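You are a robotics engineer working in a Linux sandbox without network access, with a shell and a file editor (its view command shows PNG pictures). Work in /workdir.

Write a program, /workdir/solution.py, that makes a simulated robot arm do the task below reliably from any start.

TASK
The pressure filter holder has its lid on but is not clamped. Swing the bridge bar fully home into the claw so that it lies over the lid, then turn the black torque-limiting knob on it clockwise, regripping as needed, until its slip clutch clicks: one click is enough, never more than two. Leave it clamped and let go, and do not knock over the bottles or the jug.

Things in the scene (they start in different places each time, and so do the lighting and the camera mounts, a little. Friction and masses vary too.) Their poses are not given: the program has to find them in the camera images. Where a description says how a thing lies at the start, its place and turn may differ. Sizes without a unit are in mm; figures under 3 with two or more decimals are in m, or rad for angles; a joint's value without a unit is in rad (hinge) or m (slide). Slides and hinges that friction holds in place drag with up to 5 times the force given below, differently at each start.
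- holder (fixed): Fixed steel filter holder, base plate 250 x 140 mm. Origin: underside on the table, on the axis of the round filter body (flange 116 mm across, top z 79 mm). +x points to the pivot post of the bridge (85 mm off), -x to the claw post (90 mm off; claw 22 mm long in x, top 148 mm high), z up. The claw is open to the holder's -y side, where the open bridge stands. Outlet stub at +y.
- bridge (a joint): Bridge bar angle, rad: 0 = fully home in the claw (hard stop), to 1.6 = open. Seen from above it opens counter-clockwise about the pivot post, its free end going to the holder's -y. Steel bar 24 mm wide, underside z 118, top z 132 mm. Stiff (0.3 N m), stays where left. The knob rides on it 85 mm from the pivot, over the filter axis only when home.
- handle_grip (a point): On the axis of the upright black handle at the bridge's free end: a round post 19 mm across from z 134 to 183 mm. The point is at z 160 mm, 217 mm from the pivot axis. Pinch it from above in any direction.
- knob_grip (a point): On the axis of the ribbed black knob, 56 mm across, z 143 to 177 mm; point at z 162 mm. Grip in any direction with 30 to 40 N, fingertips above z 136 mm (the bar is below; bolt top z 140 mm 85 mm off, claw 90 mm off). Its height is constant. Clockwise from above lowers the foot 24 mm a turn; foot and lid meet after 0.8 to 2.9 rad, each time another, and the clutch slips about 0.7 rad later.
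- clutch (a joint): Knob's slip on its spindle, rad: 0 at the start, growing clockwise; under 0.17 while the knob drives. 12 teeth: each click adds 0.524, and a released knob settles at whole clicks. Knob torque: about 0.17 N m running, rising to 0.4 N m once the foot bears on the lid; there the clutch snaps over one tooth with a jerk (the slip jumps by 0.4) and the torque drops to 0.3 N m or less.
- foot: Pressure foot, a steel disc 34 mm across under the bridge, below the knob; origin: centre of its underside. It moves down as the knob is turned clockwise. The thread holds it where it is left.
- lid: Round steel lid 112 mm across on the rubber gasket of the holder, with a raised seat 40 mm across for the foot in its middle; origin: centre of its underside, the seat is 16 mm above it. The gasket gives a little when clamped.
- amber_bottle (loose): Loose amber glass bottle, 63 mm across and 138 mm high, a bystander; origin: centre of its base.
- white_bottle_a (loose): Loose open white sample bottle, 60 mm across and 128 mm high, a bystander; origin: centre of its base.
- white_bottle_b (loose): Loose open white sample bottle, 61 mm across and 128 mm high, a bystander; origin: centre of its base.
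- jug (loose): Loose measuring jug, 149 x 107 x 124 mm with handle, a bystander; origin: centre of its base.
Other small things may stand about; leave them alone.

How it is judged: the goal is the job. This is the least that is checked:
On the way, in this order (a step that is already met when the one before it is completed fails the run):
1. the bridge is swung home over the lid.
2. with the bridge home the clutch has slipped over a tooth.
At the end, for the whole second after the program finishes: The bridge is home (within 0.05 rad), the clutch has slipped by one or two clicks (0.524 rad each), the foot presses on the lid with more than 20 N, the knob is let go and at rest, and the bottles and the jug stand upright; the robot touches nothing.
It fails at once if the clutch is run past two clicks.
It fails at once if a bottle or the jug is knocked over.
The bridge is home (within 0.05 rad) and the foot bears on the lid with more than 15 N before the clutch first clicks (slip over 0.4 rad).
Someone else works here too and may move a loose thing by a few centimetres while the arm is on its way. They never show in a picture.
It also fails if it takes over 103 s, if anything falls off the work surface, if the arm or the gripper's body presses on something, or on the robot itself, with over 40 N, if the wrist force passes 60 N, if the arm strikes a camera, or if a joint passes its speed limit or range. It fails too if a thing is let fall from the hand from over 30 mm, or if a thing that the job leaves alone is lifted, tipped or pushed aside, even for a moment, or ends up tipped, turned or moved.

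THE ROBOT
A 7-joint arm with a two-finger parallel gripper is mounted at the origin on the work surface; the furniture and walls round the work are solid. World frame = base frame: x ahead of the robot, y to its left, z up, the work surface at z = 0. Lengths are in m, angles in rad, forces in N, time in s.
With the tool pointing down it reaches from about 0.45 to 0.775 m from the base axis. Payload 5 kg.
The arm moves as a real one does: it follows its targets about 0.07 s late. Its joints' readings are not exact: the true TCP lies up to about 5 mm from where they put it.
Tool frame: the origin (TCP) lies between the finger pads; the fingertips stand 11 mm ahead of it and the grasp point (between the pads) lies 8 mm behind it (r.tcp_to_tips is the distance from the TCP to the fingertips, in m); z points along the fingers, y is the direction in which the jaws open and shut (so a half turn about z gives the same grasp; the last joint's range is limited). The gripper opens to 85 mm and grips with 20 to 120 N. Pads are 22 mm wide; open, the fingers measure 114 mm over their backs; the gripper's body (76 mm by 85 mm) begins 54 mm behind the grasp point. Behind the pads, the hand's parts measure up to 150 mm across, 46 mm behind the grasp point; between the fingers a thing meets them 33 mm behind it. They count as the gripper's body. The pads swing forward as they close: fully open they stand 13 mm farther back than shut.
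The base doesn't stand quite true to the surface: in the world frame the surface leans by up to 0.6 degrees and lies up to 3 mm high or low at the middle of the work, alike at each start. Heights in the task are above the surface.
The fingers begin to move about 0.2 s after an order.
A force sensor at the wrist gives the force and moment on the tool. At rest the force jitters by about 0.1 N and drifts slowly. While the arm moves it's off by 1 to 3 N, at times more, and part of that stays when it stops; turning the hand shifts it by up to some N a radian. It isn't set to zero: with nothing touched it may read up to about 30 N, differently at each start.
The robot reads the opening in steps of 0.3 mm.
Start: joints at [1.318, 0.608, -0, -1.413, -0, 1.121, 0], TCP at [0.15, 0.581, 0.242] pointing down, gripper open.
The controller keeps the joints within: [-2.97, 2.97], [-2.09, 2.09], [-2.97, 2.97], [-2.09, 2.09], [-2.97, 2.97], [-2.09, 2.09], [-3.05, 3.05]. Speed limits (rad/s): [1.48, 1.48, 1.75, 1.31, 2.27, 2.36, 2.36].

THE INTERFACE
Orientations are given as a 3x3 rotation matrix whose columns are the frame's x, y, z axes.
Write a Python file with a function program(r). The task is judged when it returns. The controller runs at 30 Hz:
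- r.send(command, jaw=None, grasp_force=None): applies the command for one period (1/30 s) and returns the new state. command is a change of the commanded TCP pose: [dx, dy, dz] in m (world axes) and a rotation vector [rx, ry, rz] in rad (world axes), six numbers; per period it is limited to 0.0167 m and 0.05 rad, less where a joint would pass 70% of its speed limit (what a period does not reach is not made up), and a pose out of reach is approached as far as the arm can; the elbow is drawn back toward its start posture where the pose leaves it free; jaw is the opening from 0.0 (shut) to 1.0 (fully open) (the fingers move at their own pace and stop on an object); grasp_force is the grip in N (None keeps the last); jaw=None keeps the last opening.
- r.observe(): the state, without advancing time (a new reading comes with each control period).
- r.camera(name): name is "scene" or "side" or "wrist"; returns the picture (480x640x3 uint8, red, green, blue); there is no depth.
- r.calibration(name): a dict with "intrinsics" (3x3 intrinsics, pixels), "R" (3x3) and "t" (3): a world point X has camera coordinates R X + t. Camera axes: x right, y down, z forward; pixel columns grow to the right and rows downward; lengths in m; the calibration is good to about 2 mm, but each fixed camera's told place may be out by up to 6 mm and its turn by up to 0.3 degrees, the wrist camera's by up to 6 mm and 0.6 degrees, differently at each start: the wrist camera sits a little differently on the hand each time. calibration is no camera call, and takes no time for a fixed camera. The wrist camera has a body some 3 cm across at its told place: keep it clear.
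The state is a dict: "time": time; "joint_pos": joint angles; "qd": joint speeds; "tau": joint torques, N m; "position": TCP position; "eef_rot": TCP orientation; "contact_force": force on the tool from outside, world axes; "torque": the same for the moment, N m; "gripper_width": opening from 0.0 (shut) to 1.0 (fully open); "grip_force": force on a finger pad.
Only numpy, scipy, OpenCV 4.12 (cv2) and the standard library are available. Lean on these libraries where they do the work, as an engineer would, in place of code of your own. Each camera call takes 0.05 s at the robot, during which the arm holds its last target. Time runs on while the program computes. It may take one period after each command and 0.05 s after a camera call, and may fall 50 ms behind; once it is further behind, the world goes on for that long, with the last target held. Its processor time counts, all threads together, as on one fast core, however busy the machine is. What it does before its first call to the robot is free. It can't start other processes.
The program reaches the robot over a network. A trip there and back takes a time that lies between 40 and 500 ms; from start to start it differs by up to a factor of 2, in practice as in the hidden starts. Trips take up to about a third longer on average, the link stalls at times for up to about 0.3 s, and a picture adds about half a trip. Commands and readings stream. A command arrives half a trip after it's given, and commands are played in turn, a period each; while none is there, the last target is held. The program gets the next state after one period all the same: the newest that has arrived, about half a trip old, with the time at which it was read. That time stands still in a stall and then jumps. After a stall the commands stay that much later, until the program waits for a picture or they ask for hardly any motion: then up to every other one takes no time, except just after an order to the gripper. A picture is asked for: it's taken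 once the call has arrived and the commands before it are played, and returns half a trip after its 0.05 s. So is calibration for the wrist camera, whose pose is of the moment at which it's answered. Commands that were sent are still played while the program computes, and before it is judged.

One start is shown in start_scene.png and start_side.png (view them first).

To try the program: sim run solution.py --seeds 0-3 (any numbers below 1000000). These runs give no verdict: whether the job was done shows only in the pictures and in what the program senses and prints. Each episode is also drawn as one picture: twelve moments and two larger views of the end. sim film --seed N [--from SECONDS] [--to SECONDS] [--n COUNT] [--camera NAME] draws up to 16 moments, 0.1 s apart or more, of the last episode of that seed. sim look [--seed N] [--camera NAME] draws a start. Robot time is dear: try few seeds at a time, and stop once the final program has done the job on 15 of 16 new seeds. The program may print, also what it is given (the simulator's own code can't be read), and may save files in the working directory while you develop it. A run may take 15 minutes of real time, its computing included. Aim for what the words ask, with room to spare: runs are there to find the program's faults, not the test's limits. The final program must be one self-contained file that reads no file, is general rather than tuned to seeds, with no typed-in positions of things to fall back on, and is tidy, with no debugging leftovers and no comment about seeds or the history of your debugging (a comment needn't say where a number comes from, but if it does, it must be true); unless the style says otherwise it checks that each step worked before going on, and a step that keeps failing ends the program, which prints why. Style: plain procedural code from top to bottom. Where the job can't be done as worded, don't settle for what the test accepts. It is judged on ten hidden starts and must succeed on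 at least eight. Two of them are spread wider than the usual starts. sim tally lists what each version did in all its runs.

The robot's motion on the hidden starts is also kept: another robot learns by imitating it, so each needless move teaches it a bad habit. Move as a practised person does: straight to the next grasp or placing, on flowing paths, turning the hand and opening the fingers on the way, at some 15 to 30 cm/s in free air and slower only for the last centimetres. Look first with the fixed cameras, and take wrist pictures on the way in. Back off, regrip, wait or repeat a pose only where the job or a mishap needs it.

View /workdir/start_scene.png

View /workdir/start_side.png

```bash
cd /workdir; ls -la; sim --help; sim run --help; sim look --help; sim film --help; nproc; python3 -V
```

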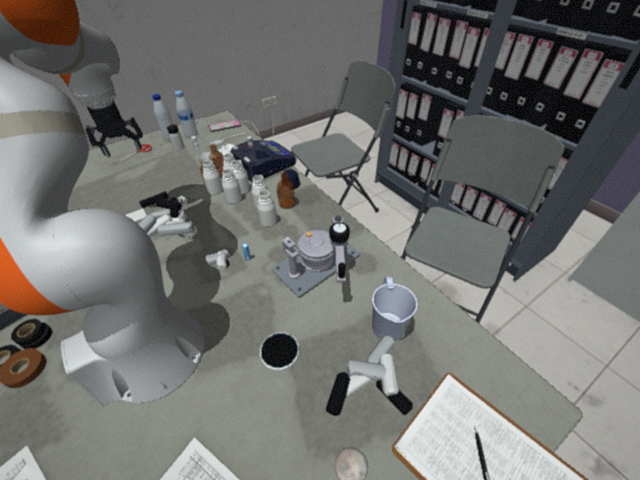

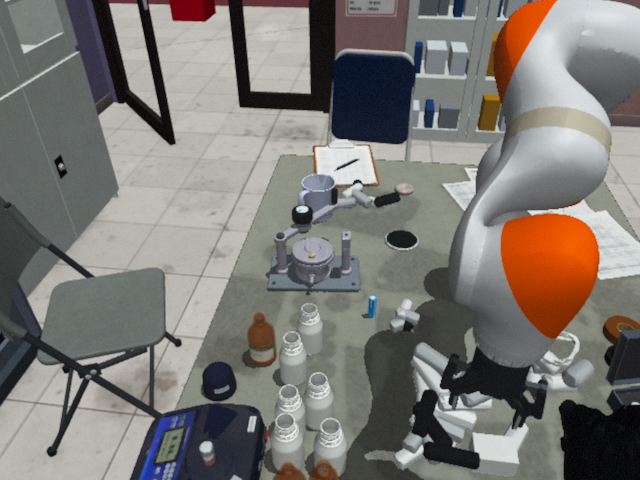

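```text
total 1040
drwxr-xr-x  3 agent agent   4096 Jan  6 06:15 .
drwxr-xr-x 23 root  root    4096 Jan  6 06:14 ..
drwxr-xr-x  2 agent agent   4096 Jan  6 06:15 pics
-rw-r--r--  1 agent agent 541624 Jan  1  1970 start_scene.png
-rw-r--r--  1 agent agent 504496 Jan  1  1970 start_side.png
usage: sim [-h] {run,look,film,tally} ...

positional arguments:
  {run,look,film,tally}

options:
  -h, --help            show this help message and exit
usage: sim run [-h] [--seeds SEEDS] [--film] program

positional arguments:
  program

options:
  -h, --help     show this help message and exit
  --seeds SEEDS
  --film
usage: sim look [-h] [--seed SEED] [--camera CAMERA]

options:
  -h, --help       show this help message and exit
  --seed SEED
  --camera CAMERA
usage: sim film [-h] [--seed SEED] [--from START] [--to STOP] [--n N]
                [--camera CAMERA]

options:
  -h, --help       show this help message and exit
  --seed SEED
  --from START
  --to STOP
  --n N
  --camera CAMERA
4
Python 3.13.15
```

```bash
cd /workdir; for s in 0 1 2; do sim look --seed $s; done; sim look --seed 0 --camera wrist; ls -la . pics; sim tally; python3 -c "import cv2,scipy,numpy;print(cv2.__version__,scipy.__version__,numpy.__version__)"; pip list 2>/dev/null
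```

```text
picture: /workdir/pics/look_1.png
picture: /workdir/pics/look_2.png
picture: /workdir/pics/look_3.png
picture: /workdir/pics/look_4.png
.:
total 1040
drwxr-xr-x  3 agent agent   4096 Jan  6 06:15 .
drwxr-xr-x 23 root  root    4096 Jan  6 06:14 ..
drwxr-xr-x  2 agent agent   4096 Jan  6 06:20 pics
-rw-r--r--  1 agent agent 541624 Jan  1  1970 start_scene.png
-rw-r--r--  1 agent agent 504496 Jan  1  1970 start_side.png

pics:
total 2056
drwxr-xr-x 2 agent agent   4096 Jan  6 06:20 .
drwxr-xr-x 3 agent agent   4096 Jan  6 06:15 ..
-rw-r--r-- 1 agent agent 531245 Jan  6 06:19 look_1.png
-rw-r--r-- 1 agent agent 537129 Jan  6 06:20 look_2.png
-rw-r--r-- 1 agent agent 543086 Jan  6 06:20 look_3.png
-rw-r--r-- 1 agent agent 476781 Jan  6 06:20 look_4.png
no runs yet
4.12.0 1.16.1 2.3.5
```

View /workdir/pics/look_2.png

View /workdir/pics/look_3.png

View /workdir/pics/look_4.png

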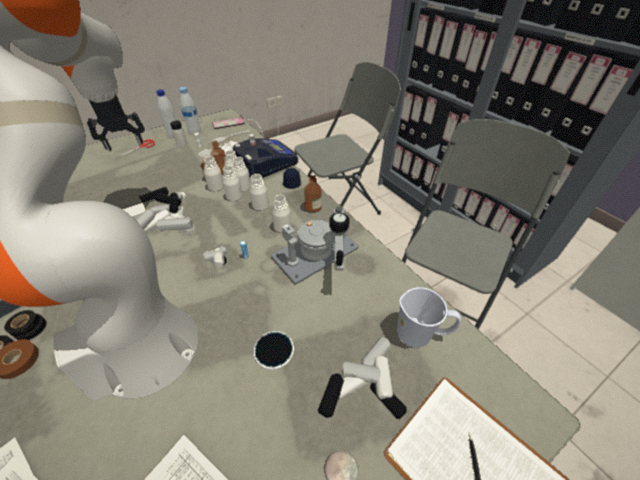

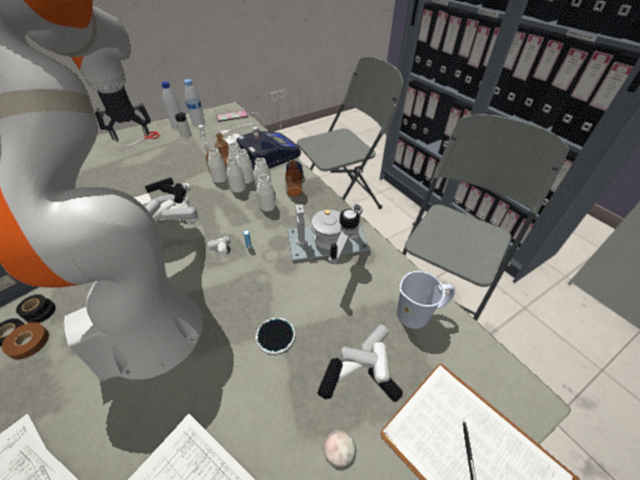

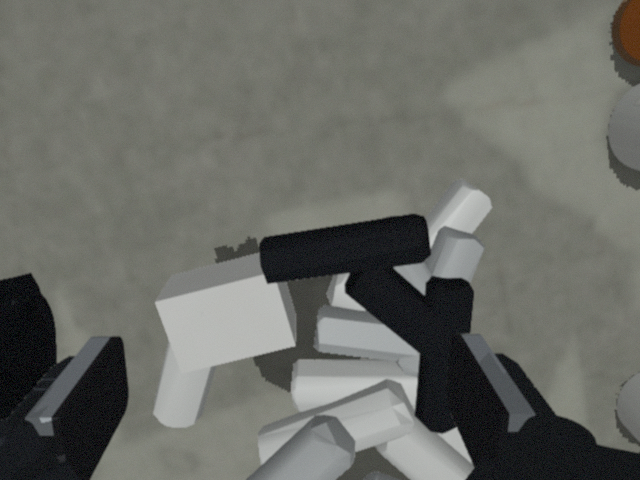

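```bash
cd /workdir; mkdir -p data; cat > grab.py <<'E'
import numpy as np, pickle, time, os
def program(r):
    d={}
    s=r.observe(); d['s']=s
    for c in ('scene','side','wrist'):
        d[c]=r.camera(c); d[c+'_cal']=r.calibration(c)
        print(c, r.observe()['time'])
    np.set_printoptions(precision=4,suppress=True)
    print(s, r.tcp_to_tips, [a for a in dir(r) if not a.startswith('_')])
    for c in ('scene','side','wrist'):
        k=d[c+'_cal']; print(c,k, -np.array(k['R']).T@k['t'])
    pickle.dump(d,open('data/g_%d.pkl'%(int(d['scene'].astype(np.int64).sum())),'wb'))
E
time sim run grab.py --seeds 0-1; ls data pics
```

```text
seed 0: ran (2.87 s)
  peaks (forces smoothed over 0.04 s; joint_speed as a share of its limit): {'wrist_N': 0.03, 'joint_speed': 0.0}
  printed:
    scene 0.2667
    side 0.7167
    wrist 1.4417
    {'time': 0.0, 'joint_pos': array([ 1.318 ,  0.6078,  0.0001, -1.4132, -0.    ,  1.1205,  0.0001]), 'qd': array([-0.0022, -0.0006, -0.0017,  0.    ,  0.0009,  0.0029,  0.0003]), 'tau': array([ -0.3557, -58.2818,  -0.6099,  23.8235,  -0.664 ,   0.0199,
             0.0336]), 'position': array([0.1501, 0.5809, 0.2423]), 'eef_rot': array([[ 0.2501,  0.9682, -0.    ],
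           [ 0.9682, -0.2501,  0.0001],
           [ 0.0001, -0.    , -1.    ]]), 'contact_force': array([ 2.9568,  5.6   , -9.3747]), 'torque': array([ 0.1433, -0.1815, -0.0666]), 'grip_force': 0.0, 'gripper_width': 0.9995901639344261} 0.011 ['PlanningError', 'calibration', 'camera', 'observe', 'send', 'tcp_to_tips']
    scene {'intrinsics': array([[334.3226,   0.    , 317.3736],
           [  0.    , 334.3226, 235.7   ],
           [  0.    ,   0.    ,   1.    ]]), 'R': array([[ 0.8364, -0.5474, -0.0295],
           [-0.4027, -0.5771, -0.7105],
           [ 0.3719,  0.6061, -0.7031]]), 't': array([-0.4061,  0.265 ,  0.8639])} [ 0.125  -0.593   0.7837]
    side {'intrinsics': array([[510.8064,   0.    , 319.0832],
           [  0.    , 510.8064, 238.9524],
           [  0.    ,   0.    ,   1.    ]]), 'R': array([[-0.9882, -0.1531, -0.0057],
           [-0.0856,  0.5828, -0.8081],
           [ 0.127 , -0.7981, -0.589 ]]), 't': array([0.4772, 0.1464, 1.3965])} [0.3067 1.1023 0.9435]
    wrist {'intrinsics': array([[538.7194,   0.    , 307.7059],
           [  0.    , 538.7194, 231.0547],
           [  0.    ,   0.    ,   1.    ]]), 'R': array([[ 0.9684, -0.2493,  0.001 ],
           [-0.2396, -0.9295,  0.2803],
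           [-0.069 , -0.2717, -0.9599]]), 't': array([-0.0094,  0.5394,  0.5457])} [0.176  0.6473 0.3726]
seed 1: ran (2.73 s)
  peaks (forces smoothed over 0.04 s; joint_speed as a share of its limit): {'wrist_N': 0.03, 'joint_speed': 0.0}
  printed:
    scene 0.2667
    side 0.6667
    wrist 1.325
    {'time': 0.0, 'joint_pos': array([ 1.318 ,  0.6078,  0.    , -1.4132,  0.    ,  1.1206, -0.    ]), 'qd': array([-0.0018,  0.0002,  0.0024,  0.0019,  0.0011,  0.0013,  0.001 ]), 'tau': array([ -0.3509, -58.2454,  -0.5924,  23.8668,  -0.6316,   0.0339,
             0.033 ]), 'position': array([0.1501, 0.5809, 0.2423]), 'eef_rot': array([[ 0.2501,  0.9682, -0.    ],
           [ 0.9682, -0.2501, -0.0001],
           [-0.0001, -0.    , -1.    ]]), 'contact_force': array([ 0.811 , -5.3977, -2.419 ]), 'torque': array([-0.0563,  0.0023, -0.0539]), 'grip_force': 0.0, 'gripper_width': 0.9995901639344261} 0.011 ['PlanningError', 'calibration', 'camera', 'observe', 'send', 'tcp_to_tips']
    scene {'intrinsics': array([[334.3226,   0.    , 317.3736],
           [  0.    , 334.3226, 235.7   ],
           [  0.    ,   0.    ,   1.    ]]), 'R': array([[ 0.8366, -0.5478, -0.0074],
           [-0.3868, -0.5812, -0.716 ],
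           [ 0.3879,  0.6018, -0.6981]]), 't': array([-0.4271,  0.2837,  0.84  ])} [ 0.1412 -0.5746  0.7863]
    side {'intrinsics': array([[510.8064,   0.    , 319.0832],
           [  0.    , 510.8064, 238.9524],
           [  0.    ,   0.    ,   1.    ]]), 'R': array([[-0.9906, -0.137 , -0.0011],
           [-0.0814,  0.595 , -0.7996],
           [ 0.1102, -0.7919, -0.6006]]), 't': array([0.4742, 0.1405, 1.4216])} [0.3245 1.1072 0.9666]
    wrist {'intrinsics': array([[538.7194,   0.    , 307.7059],
           [  0.    , 538.7194, 231.0547],
           [  0.    ,   0.    ,   1.    ]]), 'R': array([[ 0.9684, -0.2493,  0.001 ],
           [-0.2396, -0.9295,  0.2803],
           [-0.069 , -0.2717, -0.9599]]), 't': array([-0.0094,  0.5394,  0.5457])} [0.176  0.6473 0.3726]
2 run
data:
g_117474705.pkl
g_121089716.pkl

pics:
look_1.png
look_2.png
look_3.png
look_4.png

real	0m14.830s
user	0m0.070s
sys	0m0.019s
```

```bash
cd /workdir; rm data/*; cat > grab.py <<'E'
import numpy as np, pickle
def program(r):
    d={}
    d['s']=r.observe()
    for c in ('scene','side'):
        d[c]=r.camera(c); d[c+'_cal']=r.calibration(c)
    d['wrist_cal']=r.calibration('wrist')
    k=int(d['scene'].astype(np.int64).sum())
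    print('KEY',k)
    pickle.dump(d,open('data/g_%d.pkl'%k,'wb'))
E
sim run grab.py --seeds 0-15 > o.txt; cat > ren.py <<'E'
import re,os,sys
s=None
for l in open('o.txt'):
    m=re.match(r'seed (\d+)',l)
    if m: s=m[1]
    m=re.search(r'KEY (\d+)',l)
    if m and os.path.exists(f'data/g_{m[1]}.pkl'): os.rename(f'data/g_{m[1]}.pkl',f'data/{sys.argv[1]}{s}.pkl')
E
python3 ren.py s; cat > mont.py <<'E'
import pickle,cv2,numpy as np
for c,(x,y,w) in dict(scene=(240,170,160),side=(215,160,200)).items():
    t=[cv2.resize(pickle.load(open(f'data/s{i}.pkl','rb'))[c][y:y+w,x:x+w,::-1],(400,400),interpolation=cv2.INTER_CUBIC) for i in range(16)]
    cv2.imwrite(f'm_{c}.png',np.vstack([np.hstack(t[i*4:i*4+4]) for i in range(4)]))
E
python3 mont.py
```

View /workdir/m_scene.png

View /workdir/m_side.png

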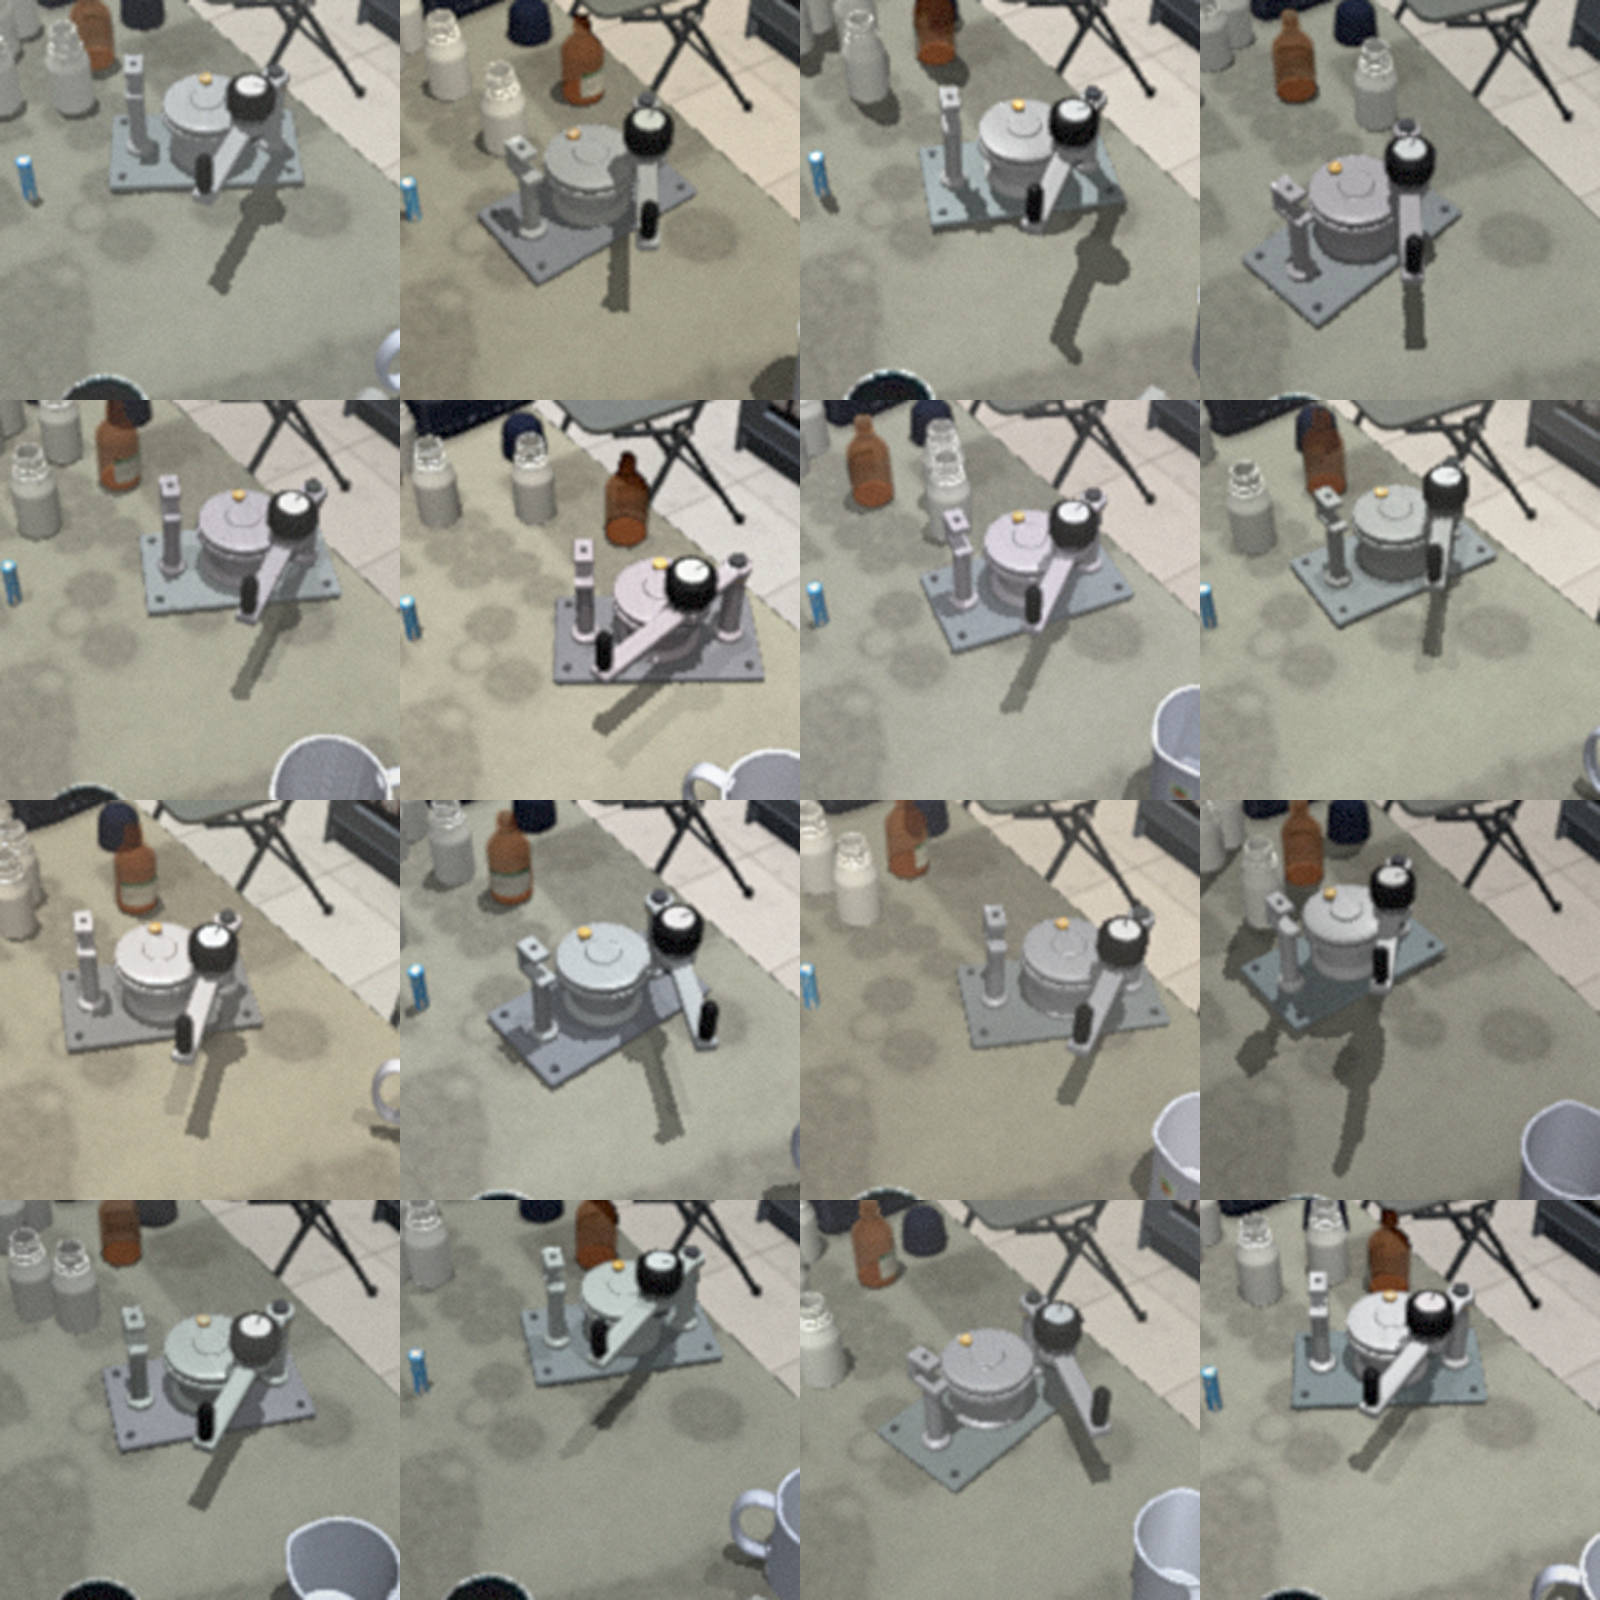

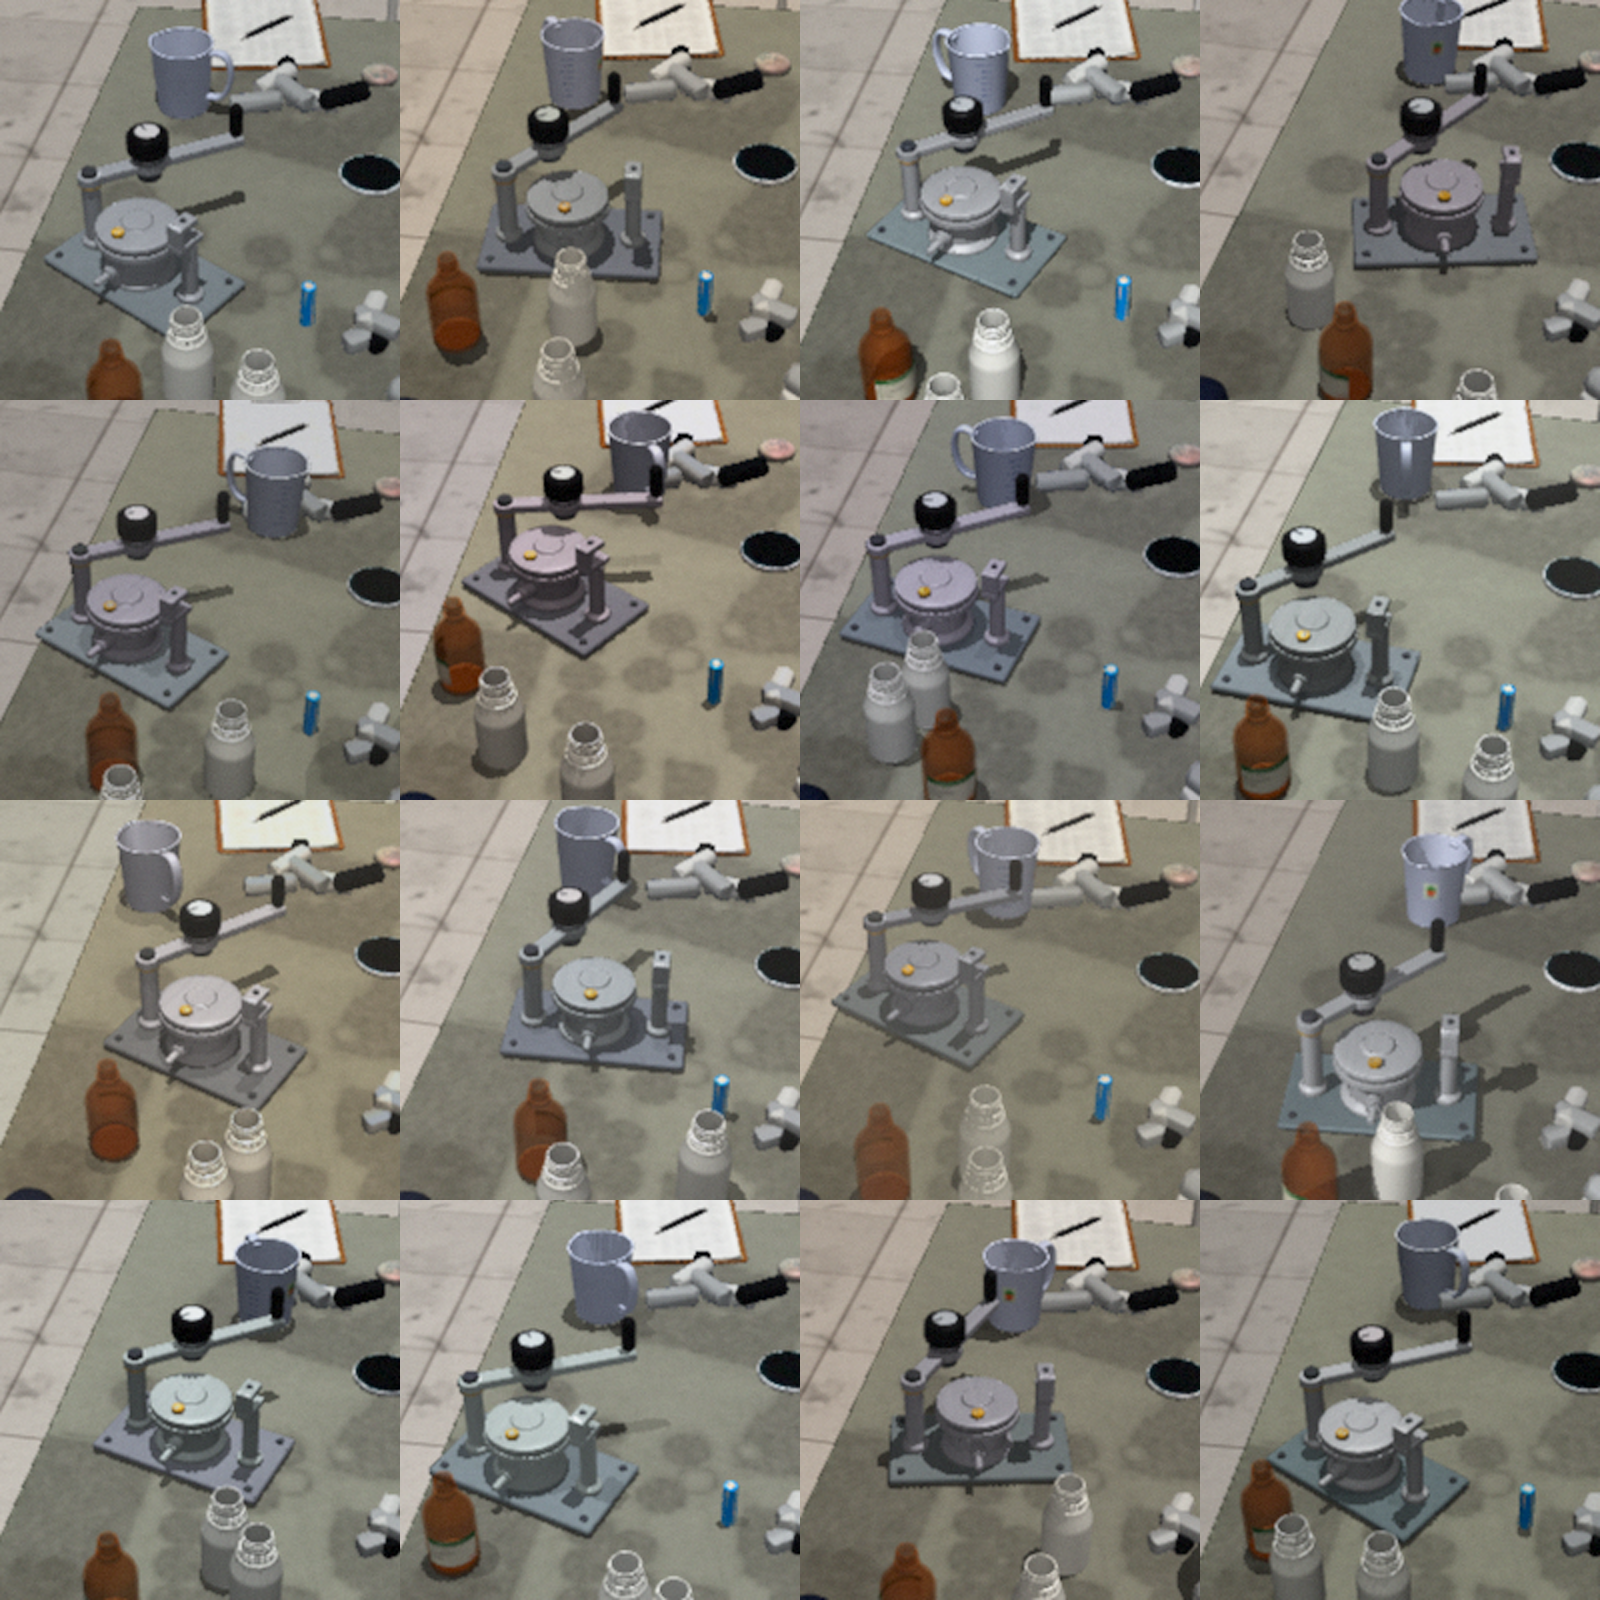

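```bash
cd /workdir; cat > vis.py <<'E'
import numpy as np, cv2
from scipy import ndimage
def project(cal,P):
    c=P@np.asarray(cal['R']).T+cal['t']; u=c@np.asarray(cal['intrinsics']).T
    return u[...,:2]/u[...,2:]
def sample(img,uv):
    sh=uv.shape[:-1]; uv=uv.reshape(-1,2)
    return ndimage.map_coordinates(img,[uv[:,1],uv[:,0]],order=1,mode='nearest').reshape(sh)
def loggray(im): return np.log(im.astype(np.float32).mean(2)+15)
CELL=.002; ORG=np.array([.25,-.45]); SZ=(330,450)
def plan(img,cal,z):
    K,R,t=cal['intrinsics'],cal['R'],cal['t']
    H=K@np.column_stack([R[:,0]*CELL,R[:,1]*CELL,R@[*ORG,z]+t])
    return cv2.warpPerspective(img,H,SZ,flags=cv2.INTER_LINEAR|cv2.WARP_INVERSE_MAP,borderMode=cv2.BORDER_REPLICATE)
def unit(a): return np.stack([np.cos(a),np.sin(a)],-1)
def find_knob(views):
    rr=np.hypot(*np.mgrid[-14:15,-14:15])*CELL
    sc=[]
    for g,cal in views:
        p=plan(g,cal,.177)
        cap=(rr<.012).astype(np.float32); ring=((rr>.021)&(rr<.025)).astype(np.float32)
        m=cv2.filter2D(p,-1,ring/ring.sum()); sd=np.sqrt(np.maximum(cv2.filter2D(p*p,-1,ring/ring.sum())-m*m,0))
        sc.append(cv2.filter2D(p,-1,cap/cap.sum())-m-sd)
    both=np.minimum(*[ndimage.maximum_filter(s,13) for s in sc])
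    i,j=np.unravel_index(both.argmax(),both.shape)
    out=[]
    for s in sc:
        w=s[i-6:i+7,j-6:j+7]; a,b=np.unravel_index(w.argmax(),w.shape)
        out.append(ORG+CELL*np.array([j-6+b,i-6+a]))
    b2=both.copy(); b2[max(i-25,0):i+25,max(j-25,0):j+25]=-9
    return out,both.max(),b2.max()
if __name__=='__main__':
    import pickle
    np.set_printoptions(precision=3,suppress=True)
    for s in range(16):
        d=pickle.load(open(f'data/s{s}.pkl','rb'))
        views=[(loggray(d[c]),d[c+'_cal']) for c in('scene','side')]
        ks,a,b=find_knob(views)
        ang=np.arange(0,2*np.pi,.01); tot=[]
        for (g,cal),k in zip(views,ks):
            xy=k+.132*unit(ang); C=-cal['R'].T@cal['t']
            v=xy-C[:2]; v/=np.linalg.norm(v,axis=1,keepdims=True); n=v[:,::-1]*[1,-1]
            def col(o): return np.array([sample(g,project(cal,np.c_[xy+o*n,np.full(len(xy),z)])) for z in np.linspace(.142,.178,6)]).mean(0)
            tot.append(np.minimum(col(.016),col(-.016))-(col(.004)+col(-.004))/2)
        t=np.minimum(*[ndimage.maximum_filter1d(x,5) for x in tot]); i=t.argmax(); t2=t.copy(); t2[i-20:i+20]=-9
        print(s,ks,ks[0]-ks[1],'%.2f %.2f'%(a,b),'ang %.2f'%(ang[i]-np.pi),'%.2f %.2f'%(t.max(),t2.max()))
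E
python3 vis.py
```

```text
0 [array([0.568, 0.   ]), array([0.562, 0.014])] [ 0.006 -0.014] 0.72 0.18 ang 0.55 0.76 0.03
1 [array([ 0.568, -0.024]), array([ 0.564, -0.02 ])] [ 0.004 -0.004] 0.82 0.11 ang 0.93 1.08 0.05
2 [array([ 0.572, -0.05 ]), array([ 0.58 , -0.034])] [-0.008 -0.016] 0.76 0.26 ang 0.62 1.22 0.26
3 [array([ 0.486, -0.028]), array([ 0.488, -0.032])] [-0.002  0.004] 0.82 0.10 ang 1.05 1.11 0.03
4 [array([ 0.606, -0.046]), array([ 0.61 , -0.036])] [-0.004 -0.01 ] 0.69 0.10 ang 0.57 0.82 0.45
5 [array([ 0.566, -0.098]), array([ 0.566, -0.092])] [ 0.    -0.006] 0.75 0.13 ang 0.15 1.51 0.07
6 [array([ 0.6  , -0.016]), array([ 0.596, -0.016])] [0.004 0.   ] 0.68 0.10 ang 0.58 0.81 0.05
7 [array([0.616, 0.034]), array([0.62, 0.04])] [-0.004 -0.006] 0.67 0.12 ang 0.80 0.54 0.13
8 [array([ 0.53 , -0.022]), array([ 0.524, -0.034])] [0.006 0.012] 0.74 0.13 ang 0.70 0.79 0.01
9 [array([ 0.57 , -0.046]), array([ 0.57 , -0.028])] [ 0.    -0.018] 0.81 0.13 ang 1.14 0.67 0.01
10 [array([ 0.616, -0.092]), array([ 0.614, -0.078])] [ 0.002 -0.014] 0.57 0.09 ang 0.57 0.63 0.05
11 [array([0.528, 0.088]), array([0.546, 0.092])] [-0.018 -0.004] 0.75 0.10 ang 0.91 0.79 0.09
12 [array([ 0.534, -0.046]), array([ 0.538, -0.042])] [-0.004 -0.004] 0.77 0.07 ang 0.59 1.24 0.01
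13 [array([0.604, 0.03 ]), array([0.602, 0.03 ])] [0.002 0.   ] 0.68 0.12 ang 0.41 1.35 0.15
14 [array([ 0.59, -0.01]), array([ 0.594, -0.01 ])] [-0.004  0.   ] 0.55 0.17 ang 1.24 0.83 0.11
15 [array([ 0.552, -0.006]), array([0.548, 0.006])] [ 0.004 -0.012] 0.80 0.15 ang 0.48 1.34 0.17
```

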